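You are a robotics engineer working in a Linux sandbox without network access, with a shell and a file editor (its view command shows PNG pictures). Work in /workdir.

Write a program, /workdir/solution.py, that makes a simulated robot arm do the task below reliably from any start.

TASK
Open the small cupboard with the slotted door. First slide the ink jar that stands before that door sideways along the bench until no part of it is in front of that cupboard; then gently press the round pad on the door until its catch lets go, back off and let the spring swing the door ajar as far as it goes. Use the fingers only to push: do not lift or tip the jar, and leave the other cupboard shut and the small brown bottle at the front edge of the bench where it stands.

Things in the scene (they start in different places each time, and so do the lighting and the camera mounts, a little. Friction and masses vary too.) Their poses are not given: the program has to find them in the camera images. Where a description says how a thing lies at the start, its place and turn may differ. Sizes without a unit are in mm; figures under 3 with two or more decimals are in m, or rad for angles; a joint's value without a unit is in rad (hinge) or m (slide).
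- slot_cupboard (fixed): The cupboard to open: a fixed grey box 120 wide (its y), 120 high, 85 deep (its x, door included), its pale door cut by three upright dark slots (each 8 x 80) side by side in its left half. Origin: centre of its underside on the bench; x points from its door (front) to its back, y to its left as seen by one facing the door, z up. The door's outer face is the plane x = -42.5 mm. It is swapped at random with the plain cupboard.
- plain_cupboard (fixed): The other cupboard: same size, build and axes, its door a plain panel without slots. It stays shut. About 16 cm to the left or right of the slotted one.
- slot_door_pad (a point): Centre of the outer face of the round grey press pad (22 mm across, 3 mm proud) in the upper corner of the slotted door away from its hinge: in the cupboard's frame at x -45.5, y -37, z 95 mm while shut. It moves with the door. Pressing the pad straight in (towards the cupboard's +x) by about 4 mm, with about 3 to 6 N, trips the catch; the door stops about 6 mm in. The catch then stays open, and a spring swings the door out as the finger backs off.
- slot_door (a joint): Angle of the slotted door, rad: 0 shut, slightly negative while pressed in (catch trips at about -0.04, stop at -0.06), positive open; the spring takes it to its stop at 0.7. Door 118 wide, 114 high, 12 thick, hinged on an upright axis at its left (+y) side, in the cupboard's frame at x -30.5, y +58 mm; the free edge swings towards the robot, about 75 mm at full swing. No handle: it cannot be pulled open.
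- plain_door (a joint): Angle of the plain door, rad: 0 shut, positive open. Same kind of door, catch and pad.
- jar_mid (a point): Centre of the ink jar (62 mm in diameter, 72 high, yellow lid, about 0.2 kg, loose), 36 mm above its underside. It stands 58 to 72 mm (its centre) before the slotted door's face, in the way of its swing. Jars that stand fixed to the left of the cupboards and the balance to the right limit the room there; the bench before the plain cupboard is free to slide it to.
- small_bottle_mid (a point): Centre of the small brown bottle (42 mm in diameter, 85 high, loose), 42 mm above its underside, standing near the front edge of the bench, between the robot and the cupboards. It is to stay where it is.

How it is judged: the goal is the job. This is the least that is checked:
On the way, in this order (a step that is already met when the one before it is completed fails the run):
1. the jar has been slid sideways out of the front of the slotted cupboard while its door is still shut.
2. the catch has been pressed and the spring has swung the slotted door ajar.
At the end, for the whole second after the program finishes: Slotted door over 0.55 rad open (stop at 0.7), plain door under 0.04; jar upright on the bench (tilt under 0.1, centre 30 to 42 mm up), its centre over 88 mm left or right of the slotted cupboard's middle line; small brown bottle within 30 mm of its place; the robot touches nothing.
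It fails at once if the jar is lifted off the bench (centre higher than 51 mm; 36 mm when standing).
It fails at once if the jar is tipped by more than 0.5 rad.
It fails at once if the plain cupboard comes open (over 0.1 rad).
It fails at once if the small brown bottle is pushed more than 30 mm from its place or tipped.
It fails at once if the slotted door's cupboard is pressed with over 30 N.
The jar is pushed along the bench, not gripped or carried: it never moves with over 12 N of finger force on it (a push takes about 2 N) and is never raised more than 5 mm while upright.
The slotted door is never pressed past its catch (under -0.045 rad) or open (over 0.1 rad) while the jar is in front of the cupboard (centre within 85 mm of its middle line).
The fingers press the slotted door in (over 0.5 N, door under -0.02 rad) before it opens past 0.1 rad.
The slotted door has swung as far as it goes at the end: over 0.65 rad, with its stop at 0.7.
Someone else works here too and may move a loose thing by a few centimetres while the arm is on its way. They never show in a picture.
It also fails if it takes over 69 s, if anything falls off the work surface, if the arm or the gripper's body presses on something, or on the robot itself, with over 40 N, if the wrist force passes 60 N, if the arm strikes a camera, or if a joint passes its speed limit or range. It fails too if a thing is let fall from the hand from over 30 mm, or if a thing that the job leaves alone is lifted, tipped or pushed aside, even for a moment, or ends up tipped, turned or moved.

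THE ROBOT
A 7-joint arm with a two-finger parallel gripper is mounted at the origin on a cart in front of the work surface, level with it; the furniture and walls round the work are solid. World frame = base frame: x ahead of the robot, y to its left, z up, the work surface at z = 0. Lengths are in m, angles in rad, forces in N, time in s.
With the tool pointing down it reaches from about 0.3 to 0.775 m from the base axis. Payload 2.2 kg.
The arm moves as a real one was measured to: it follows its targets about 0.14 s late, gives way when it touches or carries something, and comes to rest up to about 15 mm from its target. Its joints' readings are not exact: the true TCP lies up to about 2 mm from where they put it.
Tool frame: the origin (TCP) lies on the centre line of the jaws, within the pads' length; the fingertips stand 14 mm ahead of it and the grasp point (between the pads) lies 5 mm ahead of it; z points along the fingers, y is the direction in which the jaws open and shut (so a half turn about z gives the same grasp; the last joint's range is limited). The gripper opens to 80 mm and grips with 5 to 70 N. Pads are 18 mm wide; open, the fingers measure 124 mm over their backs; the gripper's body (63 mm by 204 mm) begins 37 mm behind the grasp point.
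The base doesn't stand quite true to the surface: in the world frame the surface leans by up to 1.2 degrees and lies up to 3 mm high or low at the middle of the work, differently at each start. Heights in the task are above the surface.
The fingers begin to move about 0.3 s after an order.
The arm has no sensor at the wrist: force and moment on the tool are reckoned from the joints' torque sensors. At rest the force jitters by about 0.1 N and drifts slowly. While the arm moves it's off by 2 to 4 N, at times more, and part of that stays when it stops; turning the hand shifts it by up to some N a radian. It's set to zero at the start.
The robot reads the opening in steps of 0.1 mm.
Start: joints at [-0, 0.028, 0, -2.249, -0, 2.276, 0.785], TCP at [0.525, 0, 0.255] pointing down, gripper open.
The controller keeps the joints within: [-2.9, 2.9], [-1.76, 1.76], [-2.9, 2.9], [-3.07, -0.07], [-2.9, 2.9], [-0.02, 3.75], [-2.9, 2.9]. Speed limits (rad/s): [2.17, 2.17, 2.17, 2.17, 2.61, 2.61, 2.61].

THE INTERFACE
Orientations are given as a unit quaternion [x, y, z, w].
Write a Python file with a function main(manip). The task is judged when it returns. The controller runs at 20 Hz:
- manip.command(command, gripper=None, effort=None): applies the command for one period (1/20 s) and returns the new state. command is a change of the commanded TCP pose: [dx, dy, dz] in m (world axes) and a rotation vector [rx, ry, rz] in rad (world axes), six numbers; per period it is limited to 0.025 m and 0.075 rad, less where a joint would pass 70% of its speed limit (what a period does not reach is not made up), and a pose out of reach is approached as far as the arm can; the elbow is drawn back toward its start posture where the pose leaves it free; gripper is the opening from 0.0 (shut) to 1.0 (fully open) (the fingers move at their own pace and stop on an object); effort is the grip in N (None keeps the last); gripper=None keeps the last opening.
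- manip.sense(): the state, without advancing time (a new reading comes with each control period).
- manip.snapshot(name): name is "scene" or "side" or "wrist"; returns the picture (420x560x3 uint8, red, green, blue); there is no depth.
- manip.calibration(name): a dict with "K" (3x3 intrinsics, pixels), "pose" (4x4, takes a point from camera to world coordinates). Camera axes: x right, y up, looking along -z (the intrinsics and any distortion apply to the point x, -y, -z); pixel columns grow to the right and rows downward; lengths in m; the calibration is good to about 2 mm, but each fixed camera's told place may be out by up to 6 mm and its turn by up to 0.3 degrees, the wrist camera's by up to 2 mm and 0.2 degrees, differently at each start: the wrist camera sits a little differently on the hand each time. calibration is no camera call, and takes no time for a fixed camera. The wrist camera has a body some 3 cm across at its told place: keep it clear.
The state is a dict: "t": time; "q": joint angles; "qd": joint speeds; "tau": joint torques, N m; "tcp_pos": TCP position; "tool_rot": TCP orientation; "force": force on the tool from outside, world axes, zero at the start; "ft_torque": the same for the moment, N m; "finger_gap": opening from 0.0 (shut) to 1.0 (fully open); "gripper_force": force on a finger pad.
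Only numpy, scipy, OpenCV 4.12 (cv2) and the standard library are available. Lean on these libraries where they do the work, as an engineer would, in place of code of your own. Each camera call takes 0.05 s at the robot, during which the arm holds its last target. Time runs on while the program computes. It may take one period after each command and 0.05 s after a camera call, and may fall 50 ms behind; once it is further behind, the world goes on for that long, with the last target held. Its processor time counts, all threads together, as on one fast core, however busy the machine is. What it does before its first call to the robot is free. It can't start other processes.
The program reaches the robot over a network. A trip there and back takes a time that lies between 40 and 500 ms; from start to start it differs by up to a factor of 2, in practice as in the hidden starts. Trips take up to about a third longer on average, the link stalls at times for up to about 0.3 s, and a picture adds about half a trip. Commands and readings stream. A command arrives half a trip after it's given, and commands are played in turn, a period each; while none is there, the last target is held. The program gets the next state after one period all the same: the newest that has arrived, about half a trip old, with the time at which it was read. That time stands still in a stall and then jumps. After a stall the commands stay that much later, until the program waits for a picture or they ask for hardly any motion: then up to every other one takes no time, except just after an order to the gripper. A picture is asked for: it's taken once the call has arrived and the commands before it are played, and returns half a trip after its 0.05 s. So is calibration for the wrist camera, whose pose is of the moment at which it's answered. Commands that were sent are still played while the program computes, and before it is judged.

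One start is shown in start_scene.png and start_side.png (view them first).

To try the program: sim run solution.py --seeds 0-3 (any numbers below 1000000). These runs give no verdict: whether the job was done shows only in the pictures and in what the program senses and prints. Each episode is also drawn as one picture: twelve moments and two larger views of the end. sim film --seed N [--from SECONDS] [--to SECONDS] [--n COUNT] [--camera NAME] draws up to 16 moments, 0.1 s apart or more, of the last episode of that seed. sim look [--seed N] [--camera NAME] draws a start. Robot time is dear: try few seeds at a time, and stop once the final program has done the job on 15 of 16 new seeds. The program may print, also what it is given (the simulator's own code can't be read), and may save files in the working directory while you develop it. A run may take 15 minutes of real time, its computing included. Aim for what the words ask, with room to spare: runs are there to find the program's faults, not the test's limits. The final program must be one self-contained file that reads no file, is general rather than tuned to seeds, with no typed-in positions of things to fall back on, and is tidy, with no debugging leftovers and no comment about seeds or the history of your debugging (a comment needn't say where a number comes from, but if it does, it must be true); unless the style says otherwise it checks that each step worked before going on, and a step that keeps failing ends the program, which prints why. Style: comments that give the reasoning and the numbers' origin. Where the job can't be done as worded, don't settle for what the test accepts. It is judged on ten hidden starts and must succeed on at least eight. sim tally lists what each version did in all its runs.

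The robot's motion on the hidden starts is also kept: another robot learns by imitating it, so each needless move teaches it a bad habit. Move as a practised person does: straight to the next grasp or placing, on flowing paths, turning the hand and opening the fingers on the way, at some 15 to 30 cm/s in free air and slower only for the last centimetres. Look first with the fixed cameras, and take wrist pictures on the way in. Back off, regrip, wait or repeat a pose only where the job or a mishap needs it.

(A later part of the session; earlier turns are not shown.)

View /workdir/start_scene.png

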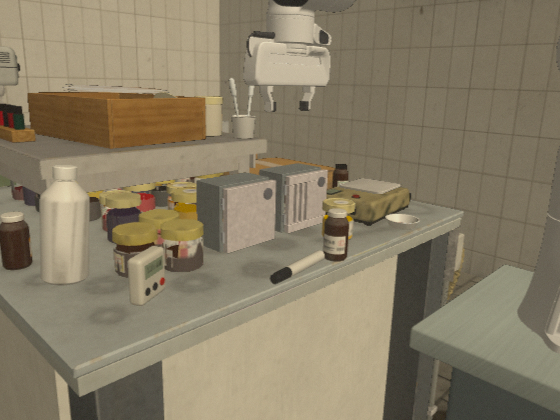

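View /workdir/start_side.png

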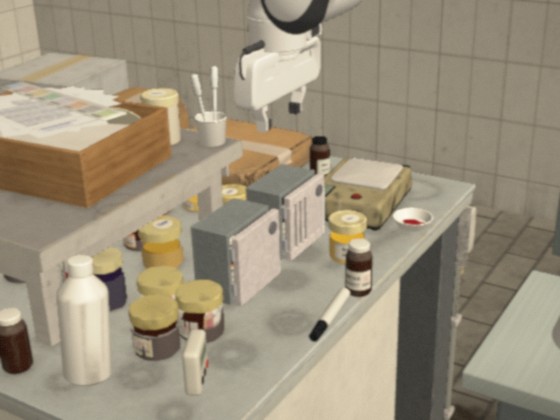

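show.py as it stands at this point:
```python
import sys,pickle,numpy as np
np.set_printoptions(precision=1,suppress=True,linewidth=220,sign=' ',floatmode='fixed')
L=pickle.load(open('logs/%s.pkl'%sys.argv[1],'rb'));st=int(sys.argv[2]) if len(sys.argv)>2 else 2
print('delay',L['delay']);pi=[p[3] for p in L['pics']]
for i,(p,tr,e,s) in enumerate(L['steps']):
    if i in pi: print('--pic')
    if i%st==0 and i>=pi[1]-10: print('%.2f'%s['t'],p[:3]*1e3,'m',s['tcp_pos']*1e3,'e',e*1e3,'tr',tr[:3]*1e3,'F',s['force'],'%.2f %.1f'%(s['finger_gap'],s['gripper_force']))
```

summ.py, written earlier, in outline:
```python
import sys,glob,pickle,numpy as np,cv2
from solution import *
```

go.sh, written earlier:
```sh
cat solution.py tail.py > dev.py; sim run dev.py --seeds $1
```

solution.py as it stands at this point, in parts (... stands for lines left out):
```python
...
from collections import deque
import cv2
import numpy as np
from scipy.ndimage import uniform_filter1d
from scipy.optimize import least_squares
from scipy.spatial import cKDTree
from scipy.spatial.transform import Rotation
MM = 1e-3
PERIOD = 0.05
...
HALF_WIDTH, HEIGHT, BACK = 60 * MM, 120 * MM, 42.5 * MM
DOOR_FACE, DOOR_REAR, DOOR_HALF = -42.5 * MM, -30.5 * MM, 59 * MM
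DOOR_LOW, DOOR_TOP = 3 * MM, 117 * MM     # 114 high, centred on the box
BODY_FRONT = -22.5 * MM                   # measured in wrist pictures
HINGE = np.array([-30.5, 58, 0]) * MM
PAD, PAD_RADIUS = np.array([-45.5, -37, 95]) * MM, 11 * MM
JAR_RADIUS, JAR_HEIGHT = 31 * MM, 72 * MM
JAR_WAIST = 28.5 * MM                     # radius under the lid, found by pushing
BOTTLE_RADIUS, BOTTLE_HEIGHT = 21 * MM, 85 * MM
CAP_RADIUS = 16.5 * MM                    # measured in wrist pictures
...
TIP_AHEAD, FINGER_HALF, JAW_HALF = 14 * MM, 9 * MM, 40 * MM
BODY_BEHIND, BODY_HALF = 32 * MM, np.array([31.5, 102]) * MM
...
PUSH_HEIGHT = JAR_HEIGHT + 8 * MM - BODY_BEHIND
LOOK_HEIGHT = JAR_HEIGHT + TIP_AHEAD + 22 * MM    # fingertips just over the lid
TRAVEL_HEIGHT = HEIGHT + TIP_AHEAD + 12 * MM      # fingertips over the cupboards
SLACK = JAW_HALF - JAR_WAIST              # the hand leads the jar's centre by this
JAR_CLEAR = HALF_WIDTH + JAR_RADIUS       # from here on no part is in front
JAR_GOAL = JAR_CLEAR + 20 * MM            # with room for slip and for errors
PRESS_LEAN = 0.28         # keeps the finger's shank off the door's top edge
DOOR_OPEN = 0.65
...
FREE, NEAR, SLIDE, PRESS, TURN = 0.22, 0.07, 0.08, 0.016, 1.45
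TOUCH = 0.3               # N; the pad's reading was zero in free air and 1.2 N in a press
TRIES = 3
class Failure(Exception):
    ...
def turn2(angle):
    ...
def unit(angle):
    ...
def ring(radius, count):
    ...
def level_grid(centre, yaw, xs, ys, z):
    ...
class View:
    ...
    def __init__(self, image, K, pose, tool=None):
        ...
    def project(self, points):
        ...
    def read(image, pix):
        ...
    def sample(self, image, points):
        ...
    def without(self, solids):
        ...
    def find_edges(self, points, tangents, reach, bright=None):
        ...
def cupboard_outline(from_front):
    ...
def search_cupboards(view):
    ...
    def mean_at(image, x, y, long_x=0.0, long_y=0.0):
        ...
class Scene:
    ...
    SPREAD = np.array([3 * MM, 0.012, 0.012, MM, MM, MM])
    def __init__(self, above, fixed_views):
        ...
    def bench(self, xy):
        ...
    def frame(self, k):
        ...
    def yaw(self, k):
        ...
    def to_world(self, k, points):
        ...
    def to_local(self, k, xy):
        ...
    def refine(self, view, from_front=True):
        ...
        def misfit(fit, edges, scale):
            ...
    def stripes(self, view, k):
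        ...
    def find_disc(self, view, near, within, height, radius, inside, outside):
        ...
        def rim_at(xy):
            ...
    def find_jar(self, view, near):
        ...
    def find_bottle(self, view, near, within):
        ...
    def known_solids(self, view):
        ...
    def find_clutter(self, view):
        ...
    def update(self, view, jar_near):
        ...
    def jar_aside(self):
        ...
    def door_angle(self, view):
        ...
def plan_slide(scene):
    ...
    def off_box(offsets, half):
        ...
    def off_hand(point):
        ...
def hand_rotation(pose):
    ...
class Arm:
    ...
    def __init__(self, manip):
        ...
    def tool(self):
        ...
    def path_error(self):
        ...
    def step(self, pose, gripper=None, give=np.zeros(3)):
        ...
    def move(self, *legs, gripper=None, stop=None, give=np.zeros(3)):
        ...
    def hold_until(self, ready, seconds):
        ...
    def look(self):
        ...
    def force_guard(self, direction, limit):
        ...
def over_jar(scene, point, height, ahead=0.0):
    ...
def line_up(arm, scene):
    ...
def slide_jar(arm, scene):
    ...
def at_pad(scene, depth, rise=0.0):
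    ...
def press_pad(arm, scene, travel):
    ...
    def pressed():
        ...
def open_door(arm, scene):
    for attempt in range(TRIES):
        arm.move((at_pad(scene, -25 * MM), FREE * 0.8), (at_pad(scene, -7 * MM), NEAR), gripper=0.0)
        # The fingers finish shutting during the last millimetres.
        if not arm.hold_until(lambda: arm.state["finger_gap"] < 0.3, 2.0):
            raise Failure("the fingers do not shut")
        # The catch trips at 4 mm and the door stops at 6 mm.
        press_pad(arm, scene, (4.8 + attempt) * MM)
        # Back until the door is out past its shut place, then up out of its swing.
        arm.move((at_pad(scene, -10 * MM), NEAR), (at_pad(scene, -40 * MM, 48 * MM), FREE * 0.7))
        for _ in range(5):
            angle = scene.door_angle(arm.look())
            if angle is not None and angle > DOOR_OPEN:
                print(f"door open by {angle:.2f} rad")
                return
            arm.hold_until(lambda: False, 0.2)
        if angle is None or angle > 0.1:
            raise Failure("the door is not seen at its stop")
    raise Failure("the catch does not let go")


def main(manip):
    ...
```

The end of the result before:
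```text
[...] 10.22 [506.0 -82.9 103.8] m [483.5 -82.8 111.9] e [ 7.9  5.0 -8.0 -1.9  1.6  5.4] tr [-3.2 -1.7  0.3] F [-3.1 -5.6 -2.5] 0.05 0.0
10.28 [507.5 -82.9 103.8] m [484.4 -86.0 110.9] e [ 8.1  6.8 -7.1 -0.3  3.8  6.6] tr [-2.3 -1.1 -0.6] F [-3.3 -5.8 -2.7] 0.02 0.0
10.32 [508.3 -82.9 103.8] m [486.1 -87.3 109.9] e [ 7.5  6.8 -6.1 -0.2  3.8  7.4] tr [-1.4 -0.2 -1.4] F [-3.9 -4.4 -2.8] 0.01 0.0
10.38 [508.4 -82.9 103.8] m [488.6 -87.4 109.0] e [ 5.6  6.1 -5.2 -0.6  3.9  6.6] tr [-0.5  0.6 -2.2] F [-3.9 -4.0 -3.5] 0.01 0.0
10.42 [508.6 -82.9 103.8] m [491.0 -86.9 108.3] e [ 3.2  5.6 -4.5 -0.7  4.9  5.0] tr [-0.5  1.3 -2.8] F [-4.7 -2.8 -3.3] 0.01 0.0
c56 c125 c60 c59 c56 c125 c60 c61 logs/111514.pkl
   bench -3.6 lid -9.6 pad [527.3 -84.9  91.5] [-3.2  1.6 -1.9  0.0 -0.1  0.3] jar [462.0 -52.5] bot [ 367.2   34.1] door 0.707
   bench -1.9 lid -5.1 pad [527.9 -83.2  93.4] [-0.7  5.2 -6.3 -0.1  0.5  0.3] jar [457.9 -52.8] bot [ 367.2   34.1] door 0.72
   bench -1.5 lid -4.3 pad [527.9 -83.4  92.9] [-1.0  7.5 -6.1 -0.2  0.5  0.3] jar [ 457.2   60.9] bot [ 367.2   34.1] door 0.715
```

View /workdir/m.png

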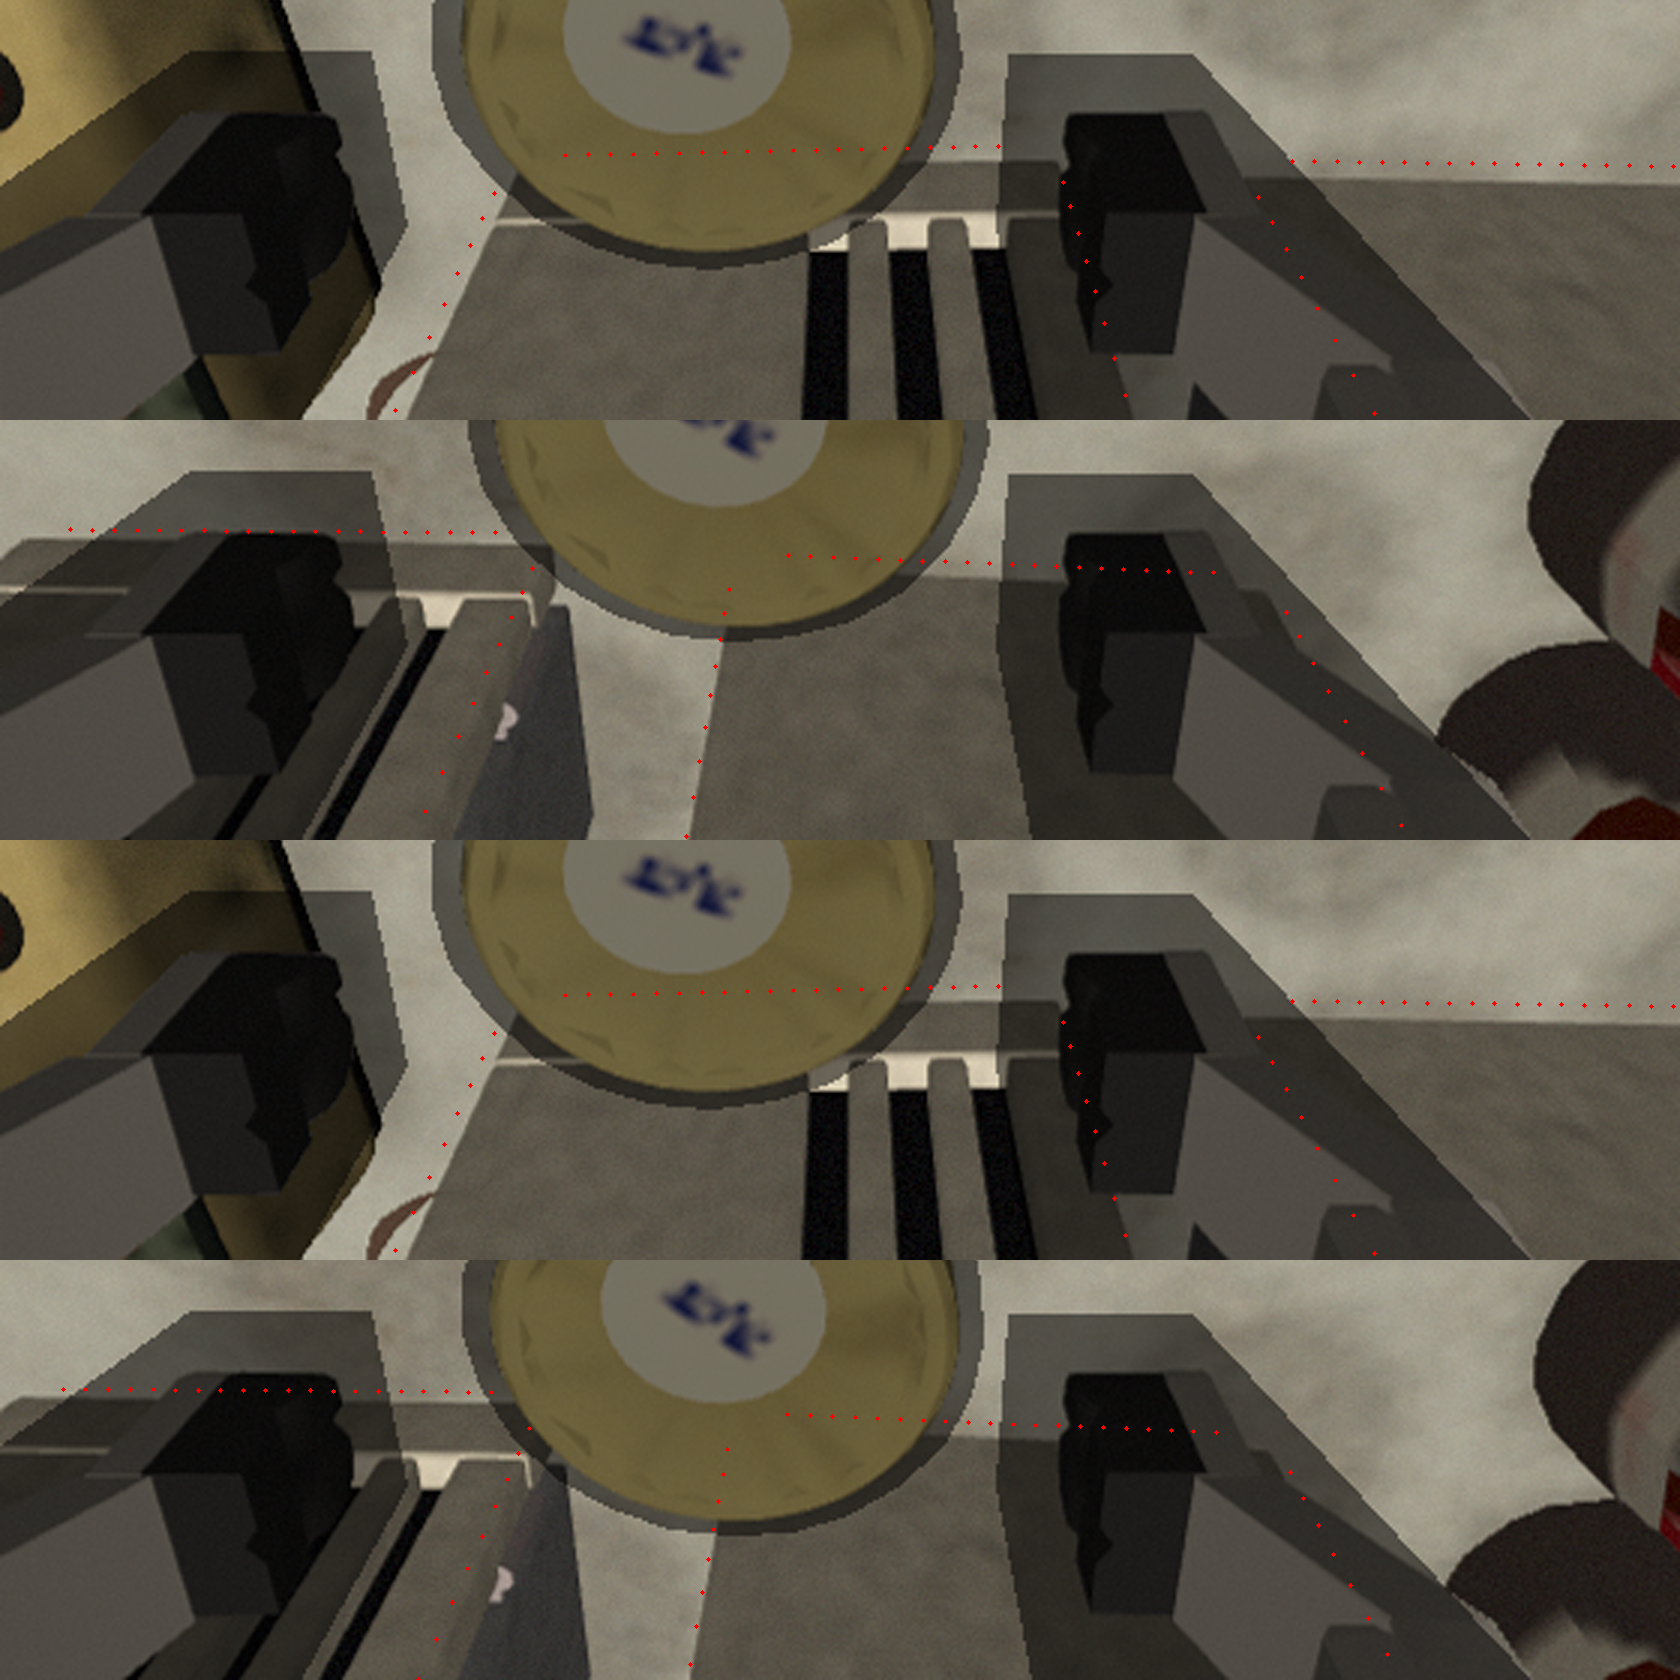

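```bash
cd /workdir; python3 show.py 111514 1 | sed -n 23,84p | cut -c1-170; python3 show.py 111514 2 | tail -42 | cut -c1-170
```

```text
4.47 [458.1 -52.6  77.3] m [459.9 -50.3  98.1] e [-0.3 -2.3 -0.1 -5.0  4.1 10.0] tr [ 2.7 -2.0  0.4] F [-4.4 -4.0 -0.4] 1.00 0.0
4.52 [458.1 -52.6  73.8] m [459.9 -50.2  95.7] e [-0.8 -2.4  0.3 -4.4  5.1  7.4] tr [ 2.7 -2.3  0.4] F [-4.2 -3.9  0.2] 1.00 0.0
4.57 [458.1 -52.6  70.3] m [459.7 -50.2  92.6] e [-1.2 -2.5  0.0 -3.9  5.5  4.7] tr [ 2.6 -2.5  0.4] F [-3.5 -3.7 -1.2] 1.00 0.0
4.61 [458.1 -52.6  66.8] m [459.4 -50.2  89.6] e [-1.2 -2.5  0.3 -3.4  5.4  2.8] tr [ 2.5 -2.8  0.4] F [-2.8 -3.0 -0.3] 1.00 0.0
4.67 [458.1 -52.6  63.3] m [458.8 -50.3  85.1] e [-0.7 -2.3 -0.1 -2.9  4.9  1.0] tr [ 2.3 -3.1  0.5] F [-3.1 -2.4 -2.0] 1.00 0.0
4.72 [458.1 -52.6  59.8] m [458.1 -50.6  81.0] e [-0.0 -2.1 -0.2 -2.5  4.1 -0.0] tr [ 2.2 -3.4  0.4] F [-3.8 -2.5 -1.2] 1.00 0.0
4.77 [458.1 -52.6  56.3] m [457.3 -50.9  76.9] e [ 0.8 -1.7 -0.3 -2.1  3.1 -0.7] tr [ 2.2 -3.7  0.4] F [-4.1 -2.5 -1.4] 1.00 0.0
4.82 [458.1 -52.6  52.9] m [456.6 -51.4  73.0] e [ 1.5 -1.3  0.2 -1.8  2.2 -1.2] tr [ 2.3 -3.9  0.4] F [-3.5 -1.3 -0.4] 1.00 0.0
4.87 [458.1 -52.6  50.1] m [455.8 -51.8  69.1] e [ 2.3 -0.9 -0.2 -1.5  1.3 -1.4] tr [ 2.5 -4.0  0.4] F [-2.7 -2.3 -0.9] 1.00 0.0
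4.92 [458.1 -52.6  48.1] m [455.0 -52.2  65.4] e [ 3.1 -0.4  0.0 -1.2  0.6 -1.4] tr [ 2.8 -4.1  0.4] F [-3.4 -3.8 -2.0] 1.00 0.0
4.97 [458.1 -52.6  46.8] m [454.5 -52.6  61.9] e [ 3.6  0.0  0.0 -1.0 -0.1 -1.3] tr [ 3.2 -4.2  0.4] F [-3.9 -3.2 -3.2] 1.00 0.0
5.02 [458.1 -52.6  46.1] m [454.2 -53.0  58.6] e [ 3.9  0.3 -0.2 -0.9 -0.6 -1.3] tr [ 3.6 -4.2  0.4] F [-2.9 -3.7 -2.9] 1.00 0.0
5.06 [458.1 -52.3  46.1] m [454.2 -53.3  56.1] e [ 3.9  0.7  0.2 -0.9 -1.1 -1.1] tr [ 4.0 -4.1  0.4] F [-1.6 -3.7 -2.4] 1.00 0.0
5.12 [458.1 -51.6  46.1] m [454.3 -53.6  53.0] e [ 3.8  1.0 -0.2 -1.0 -1.8 -0.8] tr [ 4.5 -4.0  0.4] F [-1.4 -3.6 -2.0] 1.00 0.0
5.17 [458.1 -50.5  46.1] m [454.7 -53.8  50.9] e [ 3.4  1.2 -0.2 -1.1 -2.4 -0.6] tr [ 5.0 -3.9  0.4] F [-1.9 -2.9 -3.4] 1.00 0.0
5.20 [458.1 -49.1  46.1] m [455.0 -53.9  49.8] e [ 3.1  1.3 -0.1 -1.2 -2.8 -0.4] tr [ 5.4 -3.8  0.3] F [-2.3 -2.8 -3.1] 1.00 0.0
5.27 [458.1 -47.4  46.2] m [455.9 -54.0  48.4] e [ 2.2  1.3  0.1 -1.4 -3.2 -0.5] tr [ 5.7 -3.6  0.3] F [-2.6 -2.1 -3.5] 1.00 0.0
5.31 [458.1 -45.6  46.2] m [456.4 -53.8  47.9] e [ 1.7  1.2 -0.1 -1.5 -3.3 -0.9] tr [ 6.0 -3.5  0.3] F [-2.2 -2.3 -2.6] 1.00 0.0
5.37 [458.0 -43.9  46.2] m [457.4 -53.4  47.8] e [ 0.7  0.7 -1.1 -1.4 -2.6 -2.0] tr [ 6.2 -3.3  0.3] F [-2.4 -3.0 -2.5] 1.00 0.0
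5.42 [458.0 -42.1  46.2] m [458.1 -52.6  47.9] e [ 0.0 -0.0 -1.8 -1.3 -1.7 -4.0] tr [ 6.3 -3.2  0.2] F [-2.2 -3.8 -2.5] 1.00 0.0
5.47 [458.0 -40.1  46.2] m [458.7 -51.3  48.2] e [-0.6 -0.1 -2.1 -1.2 -0.9 -6.8] tr [ 6.3 -3.2 -0.0] F [-1.9 -3.6 -1.7] 1.00 0.0
5.52 [458.0 -37.5  46.2] m [459.1 -49.6  48.3] e [ -1.1  -0.1  -2.2  -1.2  -0.4 -10.5] tr [ 6.2 -3.3 -0.3] F [-1.5 -3.6 -2.7] 1.00 0.0
5.57 [458.0 -34.6  46.2] m [459.5 -47.8  48.4] e [ -1.4   0.1  -2.2  -1.1  -0.1 -14.5] tr [ 6.1 -3.3 -0.5] F [-1.7 -3.1 -1.6] 1.00 0.0
5.61 [458.0 -31.2  46.2] m [459.6 -46.2  48.4] e [ -1.6  -0.1  -2.2  -1.0  -0.1 -17.9] tr [ 5.9 -3.2 -0.8] F [-1.3 -3.7 -2.6] 1.00 0.0
5.67 [458.0 -27.3  46.3] m [459.9 -43.9  48.4] e [ -1.8  -0.0  -2.2  -0.8  -0.1 -21.4] tr [ 5.7 -3.3 -1.1] F [-1.9 -3.9 -1.7] 1.00 0.3
5.71 [457.9 -23.3  46.3] m [460.0 -42.2  48.4] e [ -2.0   0.1  -2.2  -0.6  -0.1 -22.1] tr [ 5.5 -3.3 -1.3] F [-0.9 -4.0 -1.1] 1.00 0.3
5.76 [457.9 -19.3  46.3] m [460.2 -39.9  48.4] e [ -2.2  -0.1  -2.2  -0.3  -0.1 -22.2] tr [ 5.3 -3.2 -1.6] F [-1.2 -4.5 -0.8] 1.00 0.2
5.82 [457.9 -15.3  46.3] m [460.5 -36.8  48.4] e [ -2.5  -0.2  -2.2   0.0  -0.1 -20.9] tr [ 5.0 -3.3 -1.9] F [-0.8 -4.7 -0.7] 1.00 0.2
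5.86 [457.9 -11.3  46.3] m [460.7 -34.1  48.4] e [ -2.7   0.2  -2.2   0.2  -0.0 -19.7] tr [ 4.7 -3.3 -2.1] F [-2.3 -5.3 -1.9] 1.00 0.2
5.92 [457.8  -7.3  46.4] m [461.0 -29.9  48.3] e [ -3.1   0.3  -2.1   0.4   0.1 -17.5] tr [ 4.4 -3.3 -2.4] F [-3.5 -4.3 -3.2] 1.00 0.2
5.97 [457.8  -3.3  46.4] m [461.3 -25.9  48.2] e [ -3.3   0.2  -1.9   0.6   0.1 -15.5] tr [ 4.0 -3.2 -2.6] F [-2.1 -4.3 -1.6] 1.00 0.2
6.02 [ 457.8    0.7   46.4] m [461.4 -21.7  48.0] e [ -3.5   0.0  -1.7   0.8   0.0 -13.7] tr [ 3.6 -3.2 -2.9] F [-2.8 -2.7 -1.3] 1.00 0.2
6.07 [ 457.8    4.7   46.4] m [461.5 -17.4  47.8] e [ -3.6  -0.3  -1.5   0.9  -0.1 -11.7] tr [ 3.2 -3.2 -3.1] F [-2.4 -3.2 -0.8] 1.00 0.2
6.12 [ 457.8    8.7   46.4] m [461.6 -13.1  47.5] e [-3.7  0.2 -1.2  1.1 -0.3 -9.9] tr [ 2.8 -3.2 -3.3] F [-2.8 -2.0 -1.4] 1.00 0.1
6.17 [ 457.7   12.7   46.5] m [461.5  -8.9  47.1] e [-3.6  0.0 -0.8  1.2 -0.8 -8.2] tr [ 2.3 -3.2 -3.4] F [-2.3 -3.2 -0.1] 1.00 0.1
6.22 [ 457.7   16.7   46.5] m [461.4  -4.8  46.7] e [-3.6 -0.1 -0.3  1.2 -1.2 -6.7] tr [ 1.9 -3.2 -3.5] F [-3.1 -7.4 -0.8] 1.00 2.6
6.27 [ 457.7   20.7   46.5] m [461.3  -0.8  46.3] e [-3.5 -0.0  0.0  1.4 -1.3 -5.1] tr [ 1.5 -3.2 -3.5] F [-2.1 -3.7 -0.6] 1.00 0.1
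6.32 [ 457.7   24.7   46.5] m [ 461.3    3.0   46.1] e [-3.5  0.1  0.3  1.5 -1.3 -3.6] tr [ 1.0 -3.2 -3.5] F [-1.7 -3.8 -0.8] 1.00 0.3
6.37 [ 457.6   28.7   46.5] m [ 461.2    6.8   45.9] e [-3.4  0.3  0.6  1.6 -1.3 -2.3] tr [ 0.6 -3.2 -3.5] F [-2.8 -3.6 -1.3] 1.00 0.2
6.42 [ 457.6   32.7   46.6] m [ 461.1   10.6   45.8] e [-3.4 -0.3  0.6  1.7 -1.0 -1.1] tr [ 0.2 -3.2 -3.4] F [-2.7 -4.1 -0.4] 1.00 0.2
6.47 [ 457.6   36.7   46.6] m [ 461.0   14.5   45.8] e [-3.3 -0.2  0.7  1.7 -1.0 -0.1] tr [-0.2 -3.2 -3.4] F [-2.0 -3.6 -0.5] 1.00 0.2
6.51 [ 457.6   40.7   46.6] m [ 460.9   17.7   45.8] e [-3.2 -0.2  0.7  1.7 -0.9  0.5] tr [-0.6 -3.2 -3.3] F [-2.6 -3.8  0.1] 1.00 0.3
6.56 [ 457.6   44.7   46.6] m [ 460.7   21.7   45.8] e [-3.0 -0.2  0.7  1.7 -0.8  1.2] tr [-1.0 -3.3 -3.2] F [-3.2 -3.5  0.2] 1.00 0.2
6.61 [ 457.5   48.7   46.7] m [ 460.3   25.6   45.7] e [-2.7 -0.1  0.8  1.7 -0.9  1.6] tr [-1.3 -3.3 -3.1] F [-1.8 -2.6  0.2] 1.00 0.2
6.67 [ 457.5   52.7   46.7] m [ 459.9   30.3   45.6] e [-2.3  0.1  0.9  1.8 -0.9  1.9] tr [-1.6 -3.3 -3.0] F [-2.6 -3.8  0.7] 1.00 0.3
6.72 [ 457.5   56.7   46.7] m [ 459.5   34.2   45.6] e [-1.9  0.1  1.0  1.7 -0.9  2.1] tr [-1.9 -3.3 -2.9] F [-2.5 -3.3 -0.3] 1.00 0.2
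6.76 [ 457.5   60.7   46.7] m [ 459.2   37.6   45.5] e [-1.6 -0.0  1.1  1.8 -1.0  2.1] tr [-2.1 -3.3 -2.8] F [-2.2 -4.2 -0.5] 1.00 0.3
6.81 [ 457.4   64.7   46.7] m [ 458.8   41.5   45.5] e [-1.2  0.0  1.1  1.8 -1.0  2.1] tr [-2.3 -3.3 -2.6] F [-3.9 -4.0 -1.6] 1.00 0.2
6.87 [ 457.4   68.7   46.8] m [ 458.3   46.1   45.5] e [-0.8  0.2  1.1  1.8 -1.0  1.9] tr [-2.5 -3.3 -2.5] F [-3.8 -4.4 -1.6] 1.00 0.2
6.92 [ 457.4   71.8   46.8] m [ 458.0   50.0   45.5] e [-0.4  0.3  1.1  1.8 -0.9  1.8] tr [-2.6 -3.2 -2.4] F [-3.5 -3.7 -1.4] 1.00 0.2
6.97 [ 457.4   74.1   46.8] m [ 457.5   53.9   45.5] e [-0.0 -0.4  1.2  1.8 -0.9  1.7] tr [-2.6 -3.2 -2.2] F [-4.0 -3.9 -1.8] 1.00 0.2
7.02 [ 457.4   75.7   46.8] m [ 457.1   57.8   45.5] e [ 0.4 -0.3  1.2  1.8 -0.9  1.4] tr [-2.6 -3.3 -2.1] F [-3.5 -5.2 -0.5] 1.00 0.2
7.06 [ 457.4   76.4   46.8] m [ 456.6   61.0   45.5] e [ 0.8 -0.2  1.2  1.8 -0.9  1.2] tr [-2.6 -3.3 -2.0] F [-2.6 -5.3 -0.9] 1.00 0.2
7.10 [ 457.4   75.7   46.9] m [ 456.2   63.9   45.5] e [ 1.2 -0.0  1.2  1.8 -0.9  0.7] tr [-2.5 -3.3 -1.8] F [-3.2 -5.8 -1.3] 1.00 0.2
7.16 [ 457.4   74.3   47.1] m [ 455.7   67.6   45.5] e [ 1.7  0.3  1.2  1.8 -0.8  0.1] tr [-2.3 -3.3 -1.7] F [-2.4 -4.1 -1.3] 1.00 0.2
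7.21 [ 457.4   72.2   47.3] m [ 455.3   70.1   45.5] e [ 2.1 -0.2  1.2  1.8 -0.9 -0.7] tr [-2.1 -3.3 -1.5] F [-1.2 -3.3 -1.1] 1.00 0.2
7.27 [ 457.4   69.4   47.7] m [ 455.0   72.0   45.5] e [ 2.4 -0.2  1.3  1.8 -0.9 -1.7] tr [-1.9 -3.3 -1.4] F [-2.2 -4.2 -1.3] 1.00 0.2
7.32 [ 457.4   66.3   48.0] m [ 454.9   72.5   45.5] e [ 2.5  0.2  1.3  1.8 -0.9 -2.3] tr [-1.6 -3.3 -1.2] F [-2.7 -4.0 -1.9] 1.00 0.2
7.32 [ 457.4   63.9   48.3] m [ 454.9   72.5   45.5] e [ 2.5  0.1  1.7  1.8 -0.9 -2.3] tr [-1.3 -3.3 -1.1] F [-2.7 -4.0 -1.9] 1.00 0.2
7.42 [ 457.5   62.2   48.5] m [ 455.2   71.2   45.5] e [ 2.3  0.5  1.9  2.7 -0.7 -0.0] tr [-1.0 -3.3 -0.8] F [-3.1 -3.6 -2.3] 1.00 0.0
7.46 [ 457.5   61.2   48.7] m [ 455.3   69.9   45.5] e [ 2.1  0.1  2.1  3.5 -0.5  2.3] tr [-0.7 -3.2 -0.6] F [-3.4 -3.7 -2.6] 1.00 0.0
7.52 [ 457.5   60.9   48.7] m [ 455.6   68.0   45.5] e [ 1.8  0.2  2.3  4.8 -0.4  5.6] tr [-0.5 -3.2 -0.4] F [-2.9 -3.9 -3.1] 1.00 0.0
--pic
9.12 [ 458.6   57.7  106.6] m [ 461.8   60.4  104.4] e [-4.4  2.5  2.3  8.1 10.6 -6.0] tr [-1.6 -1.9  2.9] F [-2.7 -2.1 -2.7] 1.00 0.0
9.22 [ 461.3   45.7  106.4] m [ 461.8   60.4  104.4] e [-3.7 -0.6  2.2  8.9  4.7 -6.7] tr [-2.6 -1.5  3.5] F [-2.9 -1.8 -2.4] 1.00 0.0
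9.32 [ 465.2   28.6  106.0] m [ 461.9   58.2  104.3] e [-3.3 -0.5  2.3  8.6  0.8 -8.3] tr [-3.4 -1.6  4.0] F [-3.7 -1.1 -2.5] 1.00 0.0
9.43 [ 469.1   11.4  105.7] m [ 463.9   51.0  104.4] e [-3.5 -1.2  2.1  5.1 -1.5 -9.3] tr [-4.2 -1.8  4.6] F [-2.8 -2.4 -1.8] 1.00 0.0
9.53 [473.0  -5.8 105.3] m [ 467.2   37.3  104.5] e [-3.9 -0.2  1.7  1.2 -1.1 -8.4] tr [-5.1 -2.1  5.1] F [-2.7 -1.7 -1.1] 0.91 0.0
9.62 [476.8 -22.9 104.9] m [ 470.4   18.9  104.8] e [-2.8 -0.6  1.0 -1.7 -6.7 -5.7] tr [-6.0 -2.3  5.4] F [-2.5 -3.2 -1.8] 0.79 0.0
9.72 [480.7 -40.1 104.6] m [473.0  -0.8 105.5] e [-1.2  0.1 -0.1 -4.1 -9.9 -2.4] tr [-6.5 -2.5  5.6] F [-1.2 -4.1 -1.7] 0.67 0.0
9.82 [484.6 -57.3 104.2] m [475.3 -19.4 106.8] e [  0.8  -0.1  -1.7  -6.5 -11.7   0.3] tr [-6.7 -2.5  5.5] F [-2.3 -4.0 -2.3] 0.55 0.0
9.93 [488.8 -72.7 103.9] m [477.4 -36.9 108.8] e [ 2.5  0.2 -4.1 -7.9 -8.6  1.8] tr [-6.4 -2.5  5.0] F [-2.2 -3.9 -0.8] 0.42 0.0
10.03 [494.2 -81.3 103.8] m [479.6 -54.3 111.2] e [ 4.2  0.5 -6.9 -7.7 -4.6  2.5] tr [-5.7 -2.4  3.8] F [-2.2 -2.0 -2.4] 0.30 0.0
10.12 [500.9 -83.0 103.8] m [482.0 -71.0 112.6] e [ 5.4  2.4 -8.6 -5.0 -0.8  3.3] tr [-4.6 -2.3  2.1] F [-1.8 -3.9 -0.8] 0.17 0.0
10.22 [506.0 -82.9 103.8] m [483.5 -82.8 111.9] e [ 7.9  5.0 -8.0 -1.9  1.6  5.4] tr [-3.2 -1.7  0.3] F [-3.1 -5.6 -2.5] 0.05 0.0
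10.32 [508.3 -82.9 103.8] m [486.1 -87.3 109.9] e [ 7.5  6.8 -6.1 -0.2  3.8  7.4] tr [-1.4 -0.2 -1.4] F [-3.9 -4.4 -2.8] 0.01 0.0
10.42 [508.6 -82.9 103.8] m [491.0 -86.9 108.3] e [ 3.2  5.6 -4.5 -0.7  4.9  5.0] tr [-0.5  1.3 -2.8] F [-4.7 -2.8 -3.3] 0.01 0.0
10.53 [509.4 -82.9 103.8] m [497.2 -85.5 106.5] e [ 3.7  2.6 -2.7 -2.0  4.2  0.6] tr [-0.5  2.4 -3.8] F [-3.3 -2.9 -1.6] 0.01 0.0
10.62 [510.8 -82.9 103.8] m [500.6 -84.4 104.6] e [ 5.4  1.5 -0.8 -1.8  3.9 -2.4] tr [-0.5  2.9 -4.3] F [-2.8 -2.9 -2.1] 0.01 0.0
10.72 [512.4 -82.9 103.8] m [502.6 -83.1 102.4] e [ 5.7  0.2  1.4 -1.8  2.2 -5.6] tr [-0.5  3.2 -4.4] F [-2.4 -3.8 -3.0] 0.01 0.0
10.82 [514.0 -82.9 103.8] m [504.0 -82.1 101.3] e [ 4.6 -0.8  2.6 -1.8  1.5 -8.0] tr [-0.5  3.2 -4.0] F [-3.1 -3.5 -2.1] 0.01 0.0
10.92 [515.6 -82.9 103.9] m [505.5 -81.4 101.1] e [ 3.9 -1.5  2.7 -1.6  2.5 -9.7] tr [-0.5  2.9 -3.3] F [-3.2 -3.4 -1.5] 0.01 0.0
11.03 [517.2 -82.9 103.9] m [507.4 -80.9 101.5] e [  3.5  -2.0   2.3  -1.1   4.8 -11.3] tr [-0.5  2.5 -2.7] F [-2.3 -3.7 -2.2] 0.01 0.0
11.08 [518.8 -82.9 103.9] m [508.4 -80.8 101.9] e [  4.0  -2.1   1.9  -0.7   6.3 -11.8] tr [-0.5  2.0 -2.2] F [-2.2 -3.3 -2.3] 0.01 0.0
11.22 [520.4 -82.9 103.9] m [511.1 -80.8 103.1] e [  2.9  -2.1   0.8  -0.2  10.4 -11.4] tr [-0.5  1.5 -1.8] F [-2.8 -4.1 -1.9] 0.01 0.0
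11.32 [522.0 -82.8 103.9] m [512.6 -80.9 103.6] e [ 3.1 -2.0  0.2 -0.1 12.6 -9.7] tr [-0.5  1.0 -1.7] F [-2.8 -3.9 -3.5] 0.01 0.0
11.43 [523.6 -82.8 103.9] m [513.9 -81.3 103.9] e [ 3.3 -1.6 -0.1 -0.2 13.3 -6.9] tr [-0.5  0.5 -1.7] F [-3.4 -3.4 -3.3] 0.01 0.0
11.52 [525.2 -82.8 103.9] m [515.1 -81.7 104.1] e [ 3.7 -1.2 -0.2 -0.6 11.9 -4.0] tr [-0.5  0.2 -1.7] F [-3.6 -3.2 -3.8] 0.01 0.0
11.62 [526.8 -82.8 103.9] m [516.3 -81.9 104.1] e [ 4.1 -1.0 -0.2 -1.6  8.2 -1.0] tr [-0.5 -0.1 -1.8] F [-4.8 -2.8 -2.3] 0.01 0.6
11.72 [528.4 -82.8 103.9] m [516.8 -81.9 104.1] e [ 5.2 -0.9 -0.2 -2.9  3.2  1.8] tr [-0.5 -0.3 -1.8] F [-6.6 -2.7 -1.6] 0.01 1.2
11.82 [530.0 -82.8 103.9] m [517.3 -82.0 104.2] e [ 6.3 -0.9 -0.3 -3.9 -1.0  3.7] tr [-0.4 -0.6 -1.9] F [-6.5 -3.2 -2.2] 0.01 1.2
11.93 [531.6 -82.8 103.9] m [518.1 -82.0 104.3] e [ 7.1 -0.8 -0.4 -4.7 -4.2  5.1] tr [-0.4 -0.8 -2.0] F [-6.0 -2.2 -2.4] 0.01 1.3
12.03 [533.2 -82.8 104.0] m [519.3 -82.2 104.3] e [ 7.5 -0.6 -0.4 -5.0 -5.6  5.8] tr [-0.4 -1.0 -2.1] F [-6.1 -2.6 -2.0] 0.01 1.3
12.12 [534.8 -82.8 104.0] m [520.8 -82.4 104.3] e [ 7.6 -0.4 -0.4 -4.6 -5.8  5.5] tr [-0.4 -1.1 -2.2] F [-5.5 -2.4 -2.2] 0.01 1.3
12.22 [532.7 -82.8 104.0] m [522.4 -82.5 104.3] e [ 7.6 -0.3 -0.4 -3.9 -5.1  4.8] tr [ 1.4 -1.2 -2.3] F [-6.9 -2.3 -1.2] 0.01 1.8
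12.32 [527.8 -82.8 103.9] m [523.1 -82.6 104.3] e [ 8.5 -0.2 -0.3 -3.2 -6.0  3.5] tr [ 3.2 -1.3 -2.4] F [-7.9 -2.7  0.1] 0.01 2.6
12.42 [520.8 -82.9 103.9] m [523.1 -82.6 104.3] e [ 4.7 -0.2 -0.4 -2.8 -6.3  2.2] tr [ 5.0 -1.3 -2.5] F [-8.0 -2.7  0.6] 0.01 2.6
12.53 [513.8 -82.9 103.8] m [523.1 -82.6 104.3] e [-0.2 -0.2 -0.4 -2.3 -6.3  0.6] tr [ 5.7 -1.4 -2.5] F [-8.3 -1.9  0.3] 0.01 2.5
12.62 [506.5 -82.9 106.7] m [522.9 -82.7 104.2] e [ 0.0 -0.2 -0.3 -1.5 -6.8 -0.6] tr [ 5.6 -1.4 -2.6] F [-6.2 -2.0 -0.2] 0.01 1.7
12.72 [498.8 -83.0 114.7] m [521.7 -83.0 103.4] e [-0.2  0.2  0.5 -0.9 -9.1 -1.3] tr [ 5.6 -1.5 -2.7] F [-4.1 -3.5 -2.1] 0.01 0.5
12.82 [490.6 -83.2 127.2] m [519.3 -83.9 102.0] e [  0.1   1.0   1.9   0.5 -10.3  -1.2] tr [ 5.6 -1.4 -2.5] F [-4.8 -2.3 -0.8] 0.01 0.5
12.93 [482.5 -83.3 139.9] m [515.1 -85.1 100.3] e [ -1.3   2.2   3.5   2.6 -11.5  -1.3] tr [ 5.6 -1.1 -1.9] F [-3.4 -3.0 -3.6] 0.01 0.4
12.99 [477.2 -83.4 148.4] m [511.7 -85.7 101.2] e [ -5.1   2.8   5.5   3.4 -13.0  -1.5] tr [ 5.2 -0.5 -1.0] F [-3.6 -2.3 -5.0] 0.01 0.4
13.12 [475.1 -83.4 151.6] m [505.3 -87.4 110.4] e [-6.5  4.3  4.3  7.5 -5.3 -0.9] tr [ 4.0  0.3  0.2] F [-3.4 -4.5 -3.1] 0.01 0.4
```

```bash
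cd /workdir; rm logs/*; sed -i 's/at_pad(scene, -7 \* MM), NEAR/at_pad(scene, -5 * MM), NEAR/' solution.py; bash go.sh 8-13 | grep -v drawn; python3 summ.py 'logs/*'
```

```text
seed 8: ran (15.8 s, 0.42 s of it while the program computed)
  peaks (forces smoothed over 0.04 s; joint_speed as a share of its limit): {'wrist_N': 9.0, 'joint_speed': 0.52}
  printed:
    tag 124257
      scene t=0.5 jar [447.8 118.7] bottle [362.4  40.5] z [-1.7  0.7 -1.2 -0.  -0.1  0.2]
      scene t=5.0 jar [446.6 119. ] bottle [362.4  40.5] z [-1.8 -0.1 -0.7  0.1 -0.2  0.2]
    jar at [0.4466 0.119 ], 13 mm aside; least gap 31 mm
      scene t=9.7 jar [455.6  27. ] bottle [362.   40.1] z [-1.7  0.8 -2.1  0.4  0.1  0.3]
    jar slid to [0.4556 0.027 ], 106 mm aside
    door open by 0.70 rad
    done: the jar is aside and the slotted door stands open
seed 9: ran (15.79 s, 0.53 s of it while the program computed)
  peaks (forces smoothed over 0.04 s; joint_speed as a share of its limit): {'wrist_N': 5.11, 'joint_speed': 0.59}
  printed:
    tag 110350
      scene t=0.7 jar [441.4 -43.9] bottle [368.9  49.9] z [-3.  -2.5 -2.3 -0.  -0.1  0.3]
      scene t=4.0 jar [442.1 -42.5] bottle [371.4  53.2] z [-3.  -2.4 -2.7 -0.7 -0.   0.3]
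    jar at [ 0.4421 -0.0425], -1 mm aside; least gap 16 mm
      scene t=9.1 jar [428.3  69.5] bottle [370.1  50.5] z [-3.1  0.  -1.9 -0.8 -0.1  0.3]
    jar slid to [0.4283 0.0695], 112 mm aside
    door open by 0.68 rad
    done: the jar is aside and the slotted door stands open
seed 10: ran (16.29 s, 0.47 s of it while the program computed)
  peaks (forces smoothed over 0.04 s; joint_speed as a share of its limit): {'wrist_N': 5.95, 'joint_speed': 0.51}
  printed:
    tag 120557
      scene t=0.5 jar [484.5 140.8] bottle [366.4  41.2] z [-2.   7.3 -1.   0.  -0.1  0.2]
      scene t=4.8 jar [485.3 139.7] bottle [366.4  41.2] z [-1.9  6.5 -1.7  0.1  0.   0.2]
    jar at [0.4853 0.1397], -15 mm aside; least gap 22 mm
      scene t=10.2 jar [472.9  13.9] bottle [366.4  41.2] z [-1.8  6.2 -2.   0.   0.1  0.2]
    jar slid to [0.4729 0.0139], 112 mm aside
    door open by 0.66 rad
    done: the jar is aside and the slotted door stands open
seed 11: ran (14.79 s, 0.47 s of it while the program computed)
  peaks (forces smoothed over 0.04 s; joint_speed as a share of its limit): {'wrist_N': 6.76, 'joint_speed': 0.52}
  printed:
    tag 125901
      scene t=0.6 jar [468.3 116.8] bottle [362.5  -0.7] z [-3.8  3.  -4.3  0.  -0.2  0.4]
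      scene t=4.0 jar [467.9 121.8] bottle [362.5  -0.7] z [-3.8  3.2 -4.4 -0.  -0.1  0.4]
    jar at [0.4679 0.1218], 4 mm aside; least gap 26 mm
      scene t=8.9 jar [449.9  20.1] bottle [364.2   2.9] z [ -3.1   5.9 -10.   -0.5   0.6   0.6]
    jar slid to [0.4499 0.0201], 108 mm aside
    door open by 0.71 rad
    done: the jar is aside and the slotted door stands open
seed 12: ran (16.0 s, 0.47 s of it while the program computed)
  peaks (forces smoothed over 0.04 s; joint_speed as a share of its limit): {'wrist_N': 2.8, 'joint_speed': 0.6}
  printed:
    tag 099011
      scene t=0.6 jar [435.3 -50.2] bottle [363.6  17.1] z [-0.1 -3.2 -2.8 -0.  -0.   0. ]
      scene t=4.1 jar [432.8 -50.4] bottle [362.2  17.2] z [ 0.4 -2.1 -7.   0.2  0.5  0.1]
    jar at [ 0.4328 -0.0504], -25 mm aside; least gap 13 mm
      scene t=9.5 jar [446.4  85.1] bottle [362.2  17.2] z [ 0.5 -3.1 -7.2  0.3  0.4  0.1]
    jar slid to [0.4464 0.0851], 111 mm aside
    door open by 0.71 rad
    done: the jar is aside and the slotted door stands open
seed 13: ran (15.48 s, 0.42 s of it while the program computed)
  peaks (forces smoothed over 0.04 s; joint_speed as a share of its limit): {'wrist_N': 4.84, 'joint_speed': 0.58}
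  printed:
    tag 102421
      scene t=0.5 jar [454.3 -38.6] bottle [364.9  38.6] z [-2.   7.6 -2.   0.  -0.1  0.2]
      scene t=3.7 jar [454.4 -36.3] bottle [366.3  41.6] z [-2.1  6.8 -1.2 -0.  -0.2  0.2]
    jar at [ 0.4544 -0.0363], -9 mm aside; least gap 24 mm
      scene t=8.8 jar [461.   80.7] bottle [366.3  41.6] z [-2.2 10.6 -0.7 -0.9 -0.2  0.2]
    jar slid to [0.461  0.0807], 107 mm aside
    door open by 0.68 rad
    done: the jar is aside and the slotted door stands open
6 run
099011 side+1 gap 13 desc [-4.2  3.7] [-0.9  0.3] push x [-3.9  3.7] h [ 6.7  9.6] yaw [-2.0 10.0] lift [ 1.1  7.3] Fj 0.3 jar off [-4.4 -0.1] touch 0.5 max 6.2 [-0.3 -1.5] Fp 1.3
102421 side+1 gap 24 desc [-2.4  3.1] [-0.3  0.5] push x [-4.7  3.2] h [  7.5  10.1] yaw [-22.0   3.0] lift [ 1.8  4.9] Fj 0.4 jar off [ 0.2 -3.0] touch 1.1 max 7.7 [-1.0 -0.3] Fp 2.1
110350 side+1 gap 16 desc [-2.8  4.9] [-1.0  0.2] push x [-4.5  5.3] h [  7.0  10.5] yaw [-18.0  10.0] lift [-4.3  7.0] Fj 0.3 jar off [-10.5   1.0] touch 0.5 max 7.5 [-0.2 -0.8] Fp 2.5
120557 side-1 gap 22 desc [-2.5  8.2] [-0.6  2.0] push x [-5.2 10.2] h [  1.5  20.0] yaw [-6.0 13.0] lift [ nan] Fj 0.6 jar off [ 2.6  0.8] touch 1.0 max 8.1 [ 0.4  1.0] Fp 2.5
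124257 side-1 gap 31 desc [-2.2  4.5] [-1.7  0.3] push x [-2.1  6.3] h [  3.0  11.0] yaw [-6.0  2.0] lift [-2.0  4.9] Fj 0.2 jar off [ 4.5 -5.3] touch -0.1 max 7.6 [ 0.2  2.0] Fp 3.4
125901 side-1 gap 26 desc [-3.1  6.6] [-1.1 -0.0] push x [-0.9  6.5] h [-0.3 10.4] yaw [-10.0   2.0] lift [-2.9  4.6] Fj 0.3 jar off [-3.8 -3.8] touch -0.0 max 7.2 [ 0.9  0.7] Fp 2.7
```

```bash
cd /workdir; cp solution.py v3.py; cat > fake.py <<'E'
import sys,glob,pickle,importlib,numpy as np
from scipy.spatial.transform import Rotation
from v2 import jacobian
from summ import sc
np.set_printoptions(precision=1,suppress=True,linewidth=220,sign=' ',floatmode='fixed')
DH=[(0,.333,0),(0,0,-1),(0,.316,1),(.0825,0,1),(-.0825,.384,-1),(0,0,1),(.088,0,1)]
def fk(q):
    R=np.eye(3);p=np.zeros(3);A=[];O=[]
    for (a,d,al),t in zip(DH,q):
        p=p+a*R[:,0];c,s=np.cos(t),np.sin(t);ca=1-abs(al);R=R@np.array([[c,-s,0],[s*ca,c*ca,-al],[s*al,c*al,ca]]);p=p+d*R[:,2];A.append(R[:,2]);O.append(p)
    t=p+.2056*R[:,2];A=np.array(A)
    return t,Rotation.from_matrix(R)*Rotation.from_euler('z',-np.pi/4),np.r_[np.cross(A,t-np.array(O)).T,A.T]
class Fake:
    def __init__(s,d=1,ws=1.):
        s.q=np.array([0,.028,0,-2.249,0,2.276,.785]);s.v=np.zeros(7);s.c=s.q.copy();s.p,s.R,_=fk(s.q);s.t=0;s.d=d
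        s.w=np.array([4,18,0,16,8,13,13])*1e-3*ws;s.b=np.array([0,-8,0,2,0,2,0])*1e-3
        s.M=np.array([.008,.017,.005,.006,.003,.003,.002]);s.D=np.array([.15,.16,.15,.13,.12,.115,.13]);s.cq=[s.c.copy()]*d;s.sq=[s.st()]*(d+1)
    def st(s):
        p,R,_=fk(s.q);return dict(t=s.t,q=s.q.copy(),qd=s.v.copy(),tcp_pos=p,tool_rot=R.as_quat(),force=np.zeros(3))
    def sense(s): return s.sq[0]
    def calibration(s,n):
        for _ in range(2*s.d): s.command(np.zeros(6))
        return dict(K=np.eye(3),pose=np.eye(4))
    def snapshot(s,n):
        for _ in range(2+2*s.d): s.command(np.zeros(6))
        return np.zeros((4,4,3),np.uint8)
    def command(s,c,gripper=None):
        s.p=s.p+c[:3];s.R=Rotation.from_rotvec(c[3:])*s.R
        for _ in range(2):
            p,R,J=fk(s.c);J[:,2]=0;s.c=s.c+J.T@np.linalg.solve(J@J.T+1e-4*np.eye(6),np.r_[s.p-p,(s.R*R.inv()).as_rotvec()])
        s.cq.append(s.c.copy());c=s.cq.pop(0)
        for _ in range(10):
            v=s.v+.005*(c-s.q-s.b-s.D*s.v)/s.M;s.v=np.sign(v)*np.maximum(abs(v)-.005*s.w/s.M,0);s.q=s.q+.005*s.v
        s.t+=.05;s.sq.append(s.st());s.sq.pop(0);return s.sq[0]
def run(mod,f,**k):
    L=pickle.load(open(f,'rb'));S=L['steps'];pi=[p[3] for p in L['pics']];a=mod.Arm(Fake(**k));s=sc(L['scenes'][-1]);E=[];P=[]
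    for i,x in enumerate(S):
        if i in pi: a.look()
        a.step(x[0]);E.append(a.path_error());P.append(a.state['tcp_pos'])
    E,P=np.array(E),np.array(P);h=P[:,2]-[s.bench(p) for p in P];i=np.arange(len(S));ref=np.array([x[0] for x in S])
    way=L['ways'][-1][0];along=(P[:,:2]-way[0,:2])@mod.unit(way[0,2]);seg=(i>pi[1])&(i<pi[2]);k=np.argmax(along*seg)
    push=seg&(along>.009)&(i<=k);desc=seg&(h<.088)&(along<=.009)&(i<k);lift=seg&(i>k)&(h<.088)
    rng=lambda v:np.array([v.min(),v.max()])*1e3
    return np.r_[rng(-E[desc,0]),rng(-E[push,0]),rng(h[push]-.04),rng(-E[lift,0]),abs(E[pi[2]:,:3]).max()*1e3]
if __name__=='__main__':
    m=importlib.import_module(sys.argv[1])
    for f in sorted(glob.glob('logs/*')): print(f,run(m,f))
E
OMP_NUM_THREADS=1 python3 fake.py v3;OMP_NUM_THREADS=1 python3 fake.py v2; python3 - <<'E'
import pickle,glob,numpy as np
for f in sorted(glob.glob('/workdir/logs/*')):
    L=pickle.load(open(f,'rb'));print(f,L['delay'],[(round(p[4]['t']-L['steps'][p[3]-1][3]['t'],2),p[4]['qd'].round(3).tolist()) for p in L['pics'][1:2]],[round(p[4]['t']-L['steps'][p[3]-1][3]['t'],2) for p in L['pics'][2:]])
E
```

```text
logs/099011.pkl [-13.4   1.0  -5.5   5.7   4.0  13.3  -1.7   2.3  11.3]
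logs/102421.pkl [-13.6   0.3  -7.9   3.3   1.8  13.2  -1.5   4.8  12.9]
logs/110350.pkl [-11.7  -3.0  -4.1   1.7   2.3   9.4  -1.8   4.0  18.3]
logs/120557.pkl [-9.9 -0.8 -1.7  6.8 -0.1 12.3 -0.9  1.7 18.3]
logs/124257.pkl [-13.4   1.0  -8.7   7.7   0.7  12.3  -1.6   1.4  18.1]
logs/125901.pkl [-10.8  -1.4  -3.0   7.1  -0.2  12.0  -1.5   0.7  16.6]
logs/099011.pkl [-3.8  1.1 -1.2  1.9  7.5  8.5 -5.3 -0.5  7.6]
logs/102421.pkl [-3.6  0.8 -2.0  3.9  7.4 10.8 -5.0 -0.8  6.9]
logs/110350.pkl [-3.7  1.2 -0.9  1.8  7.9  9.3 -5.9 -0.2  7.0]
logs/120557.pkl [-3.2  0.6 -0.8  0.7  5.6  8.9 -4.1  0.6  7.8]
logs/124257.pkl [-3.5  0.6 -0.5  0.6  6.5  8.6 -5.7  0.2  8.3]
logs/125901.pkl [-3.0  1.5 -1.5  0.9  5.3  8.7 -4.8  0.6  7.7]
/workdir/logs/099011.pkl 5 [(1.0, [-0.012, 0.001, 0.011, -0.0, 0.001, 0.0, -0.001])] [0.69, 0.74]
/workdir/logs/102421.pkl 4 [(0.66, [-0.0, 0.001, -0.0, 0.002, -0.001, 0.0, -0.004])] [0.76, 0.89]
/workdir/logs/110350.pkl 5 [(0.7, [-0.004, 0.001, 0.003, 0.001, 0.0, -0.001, -0.002])] [0.76, 0.9]
/workdir/logs/120557.pkl 4 [(1.75, [0.037, 0.0, -0.035, 0.002, 0.001, 0.001, -0.003])] [0.68, 0.78]
/workdir/logs/124257.pkl 4 [(1.86, [0.027, -0.0, -0.026, -0.0, -0.0, 0.0, -0.002])] [0.67, 0.78]
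/workdir/logs/125901.pkl 5 [(0.89, [0.009, -0.001, -0.006, -0.0, -0.0, 0.001, 0.0])] [0.69, 0.73]
```

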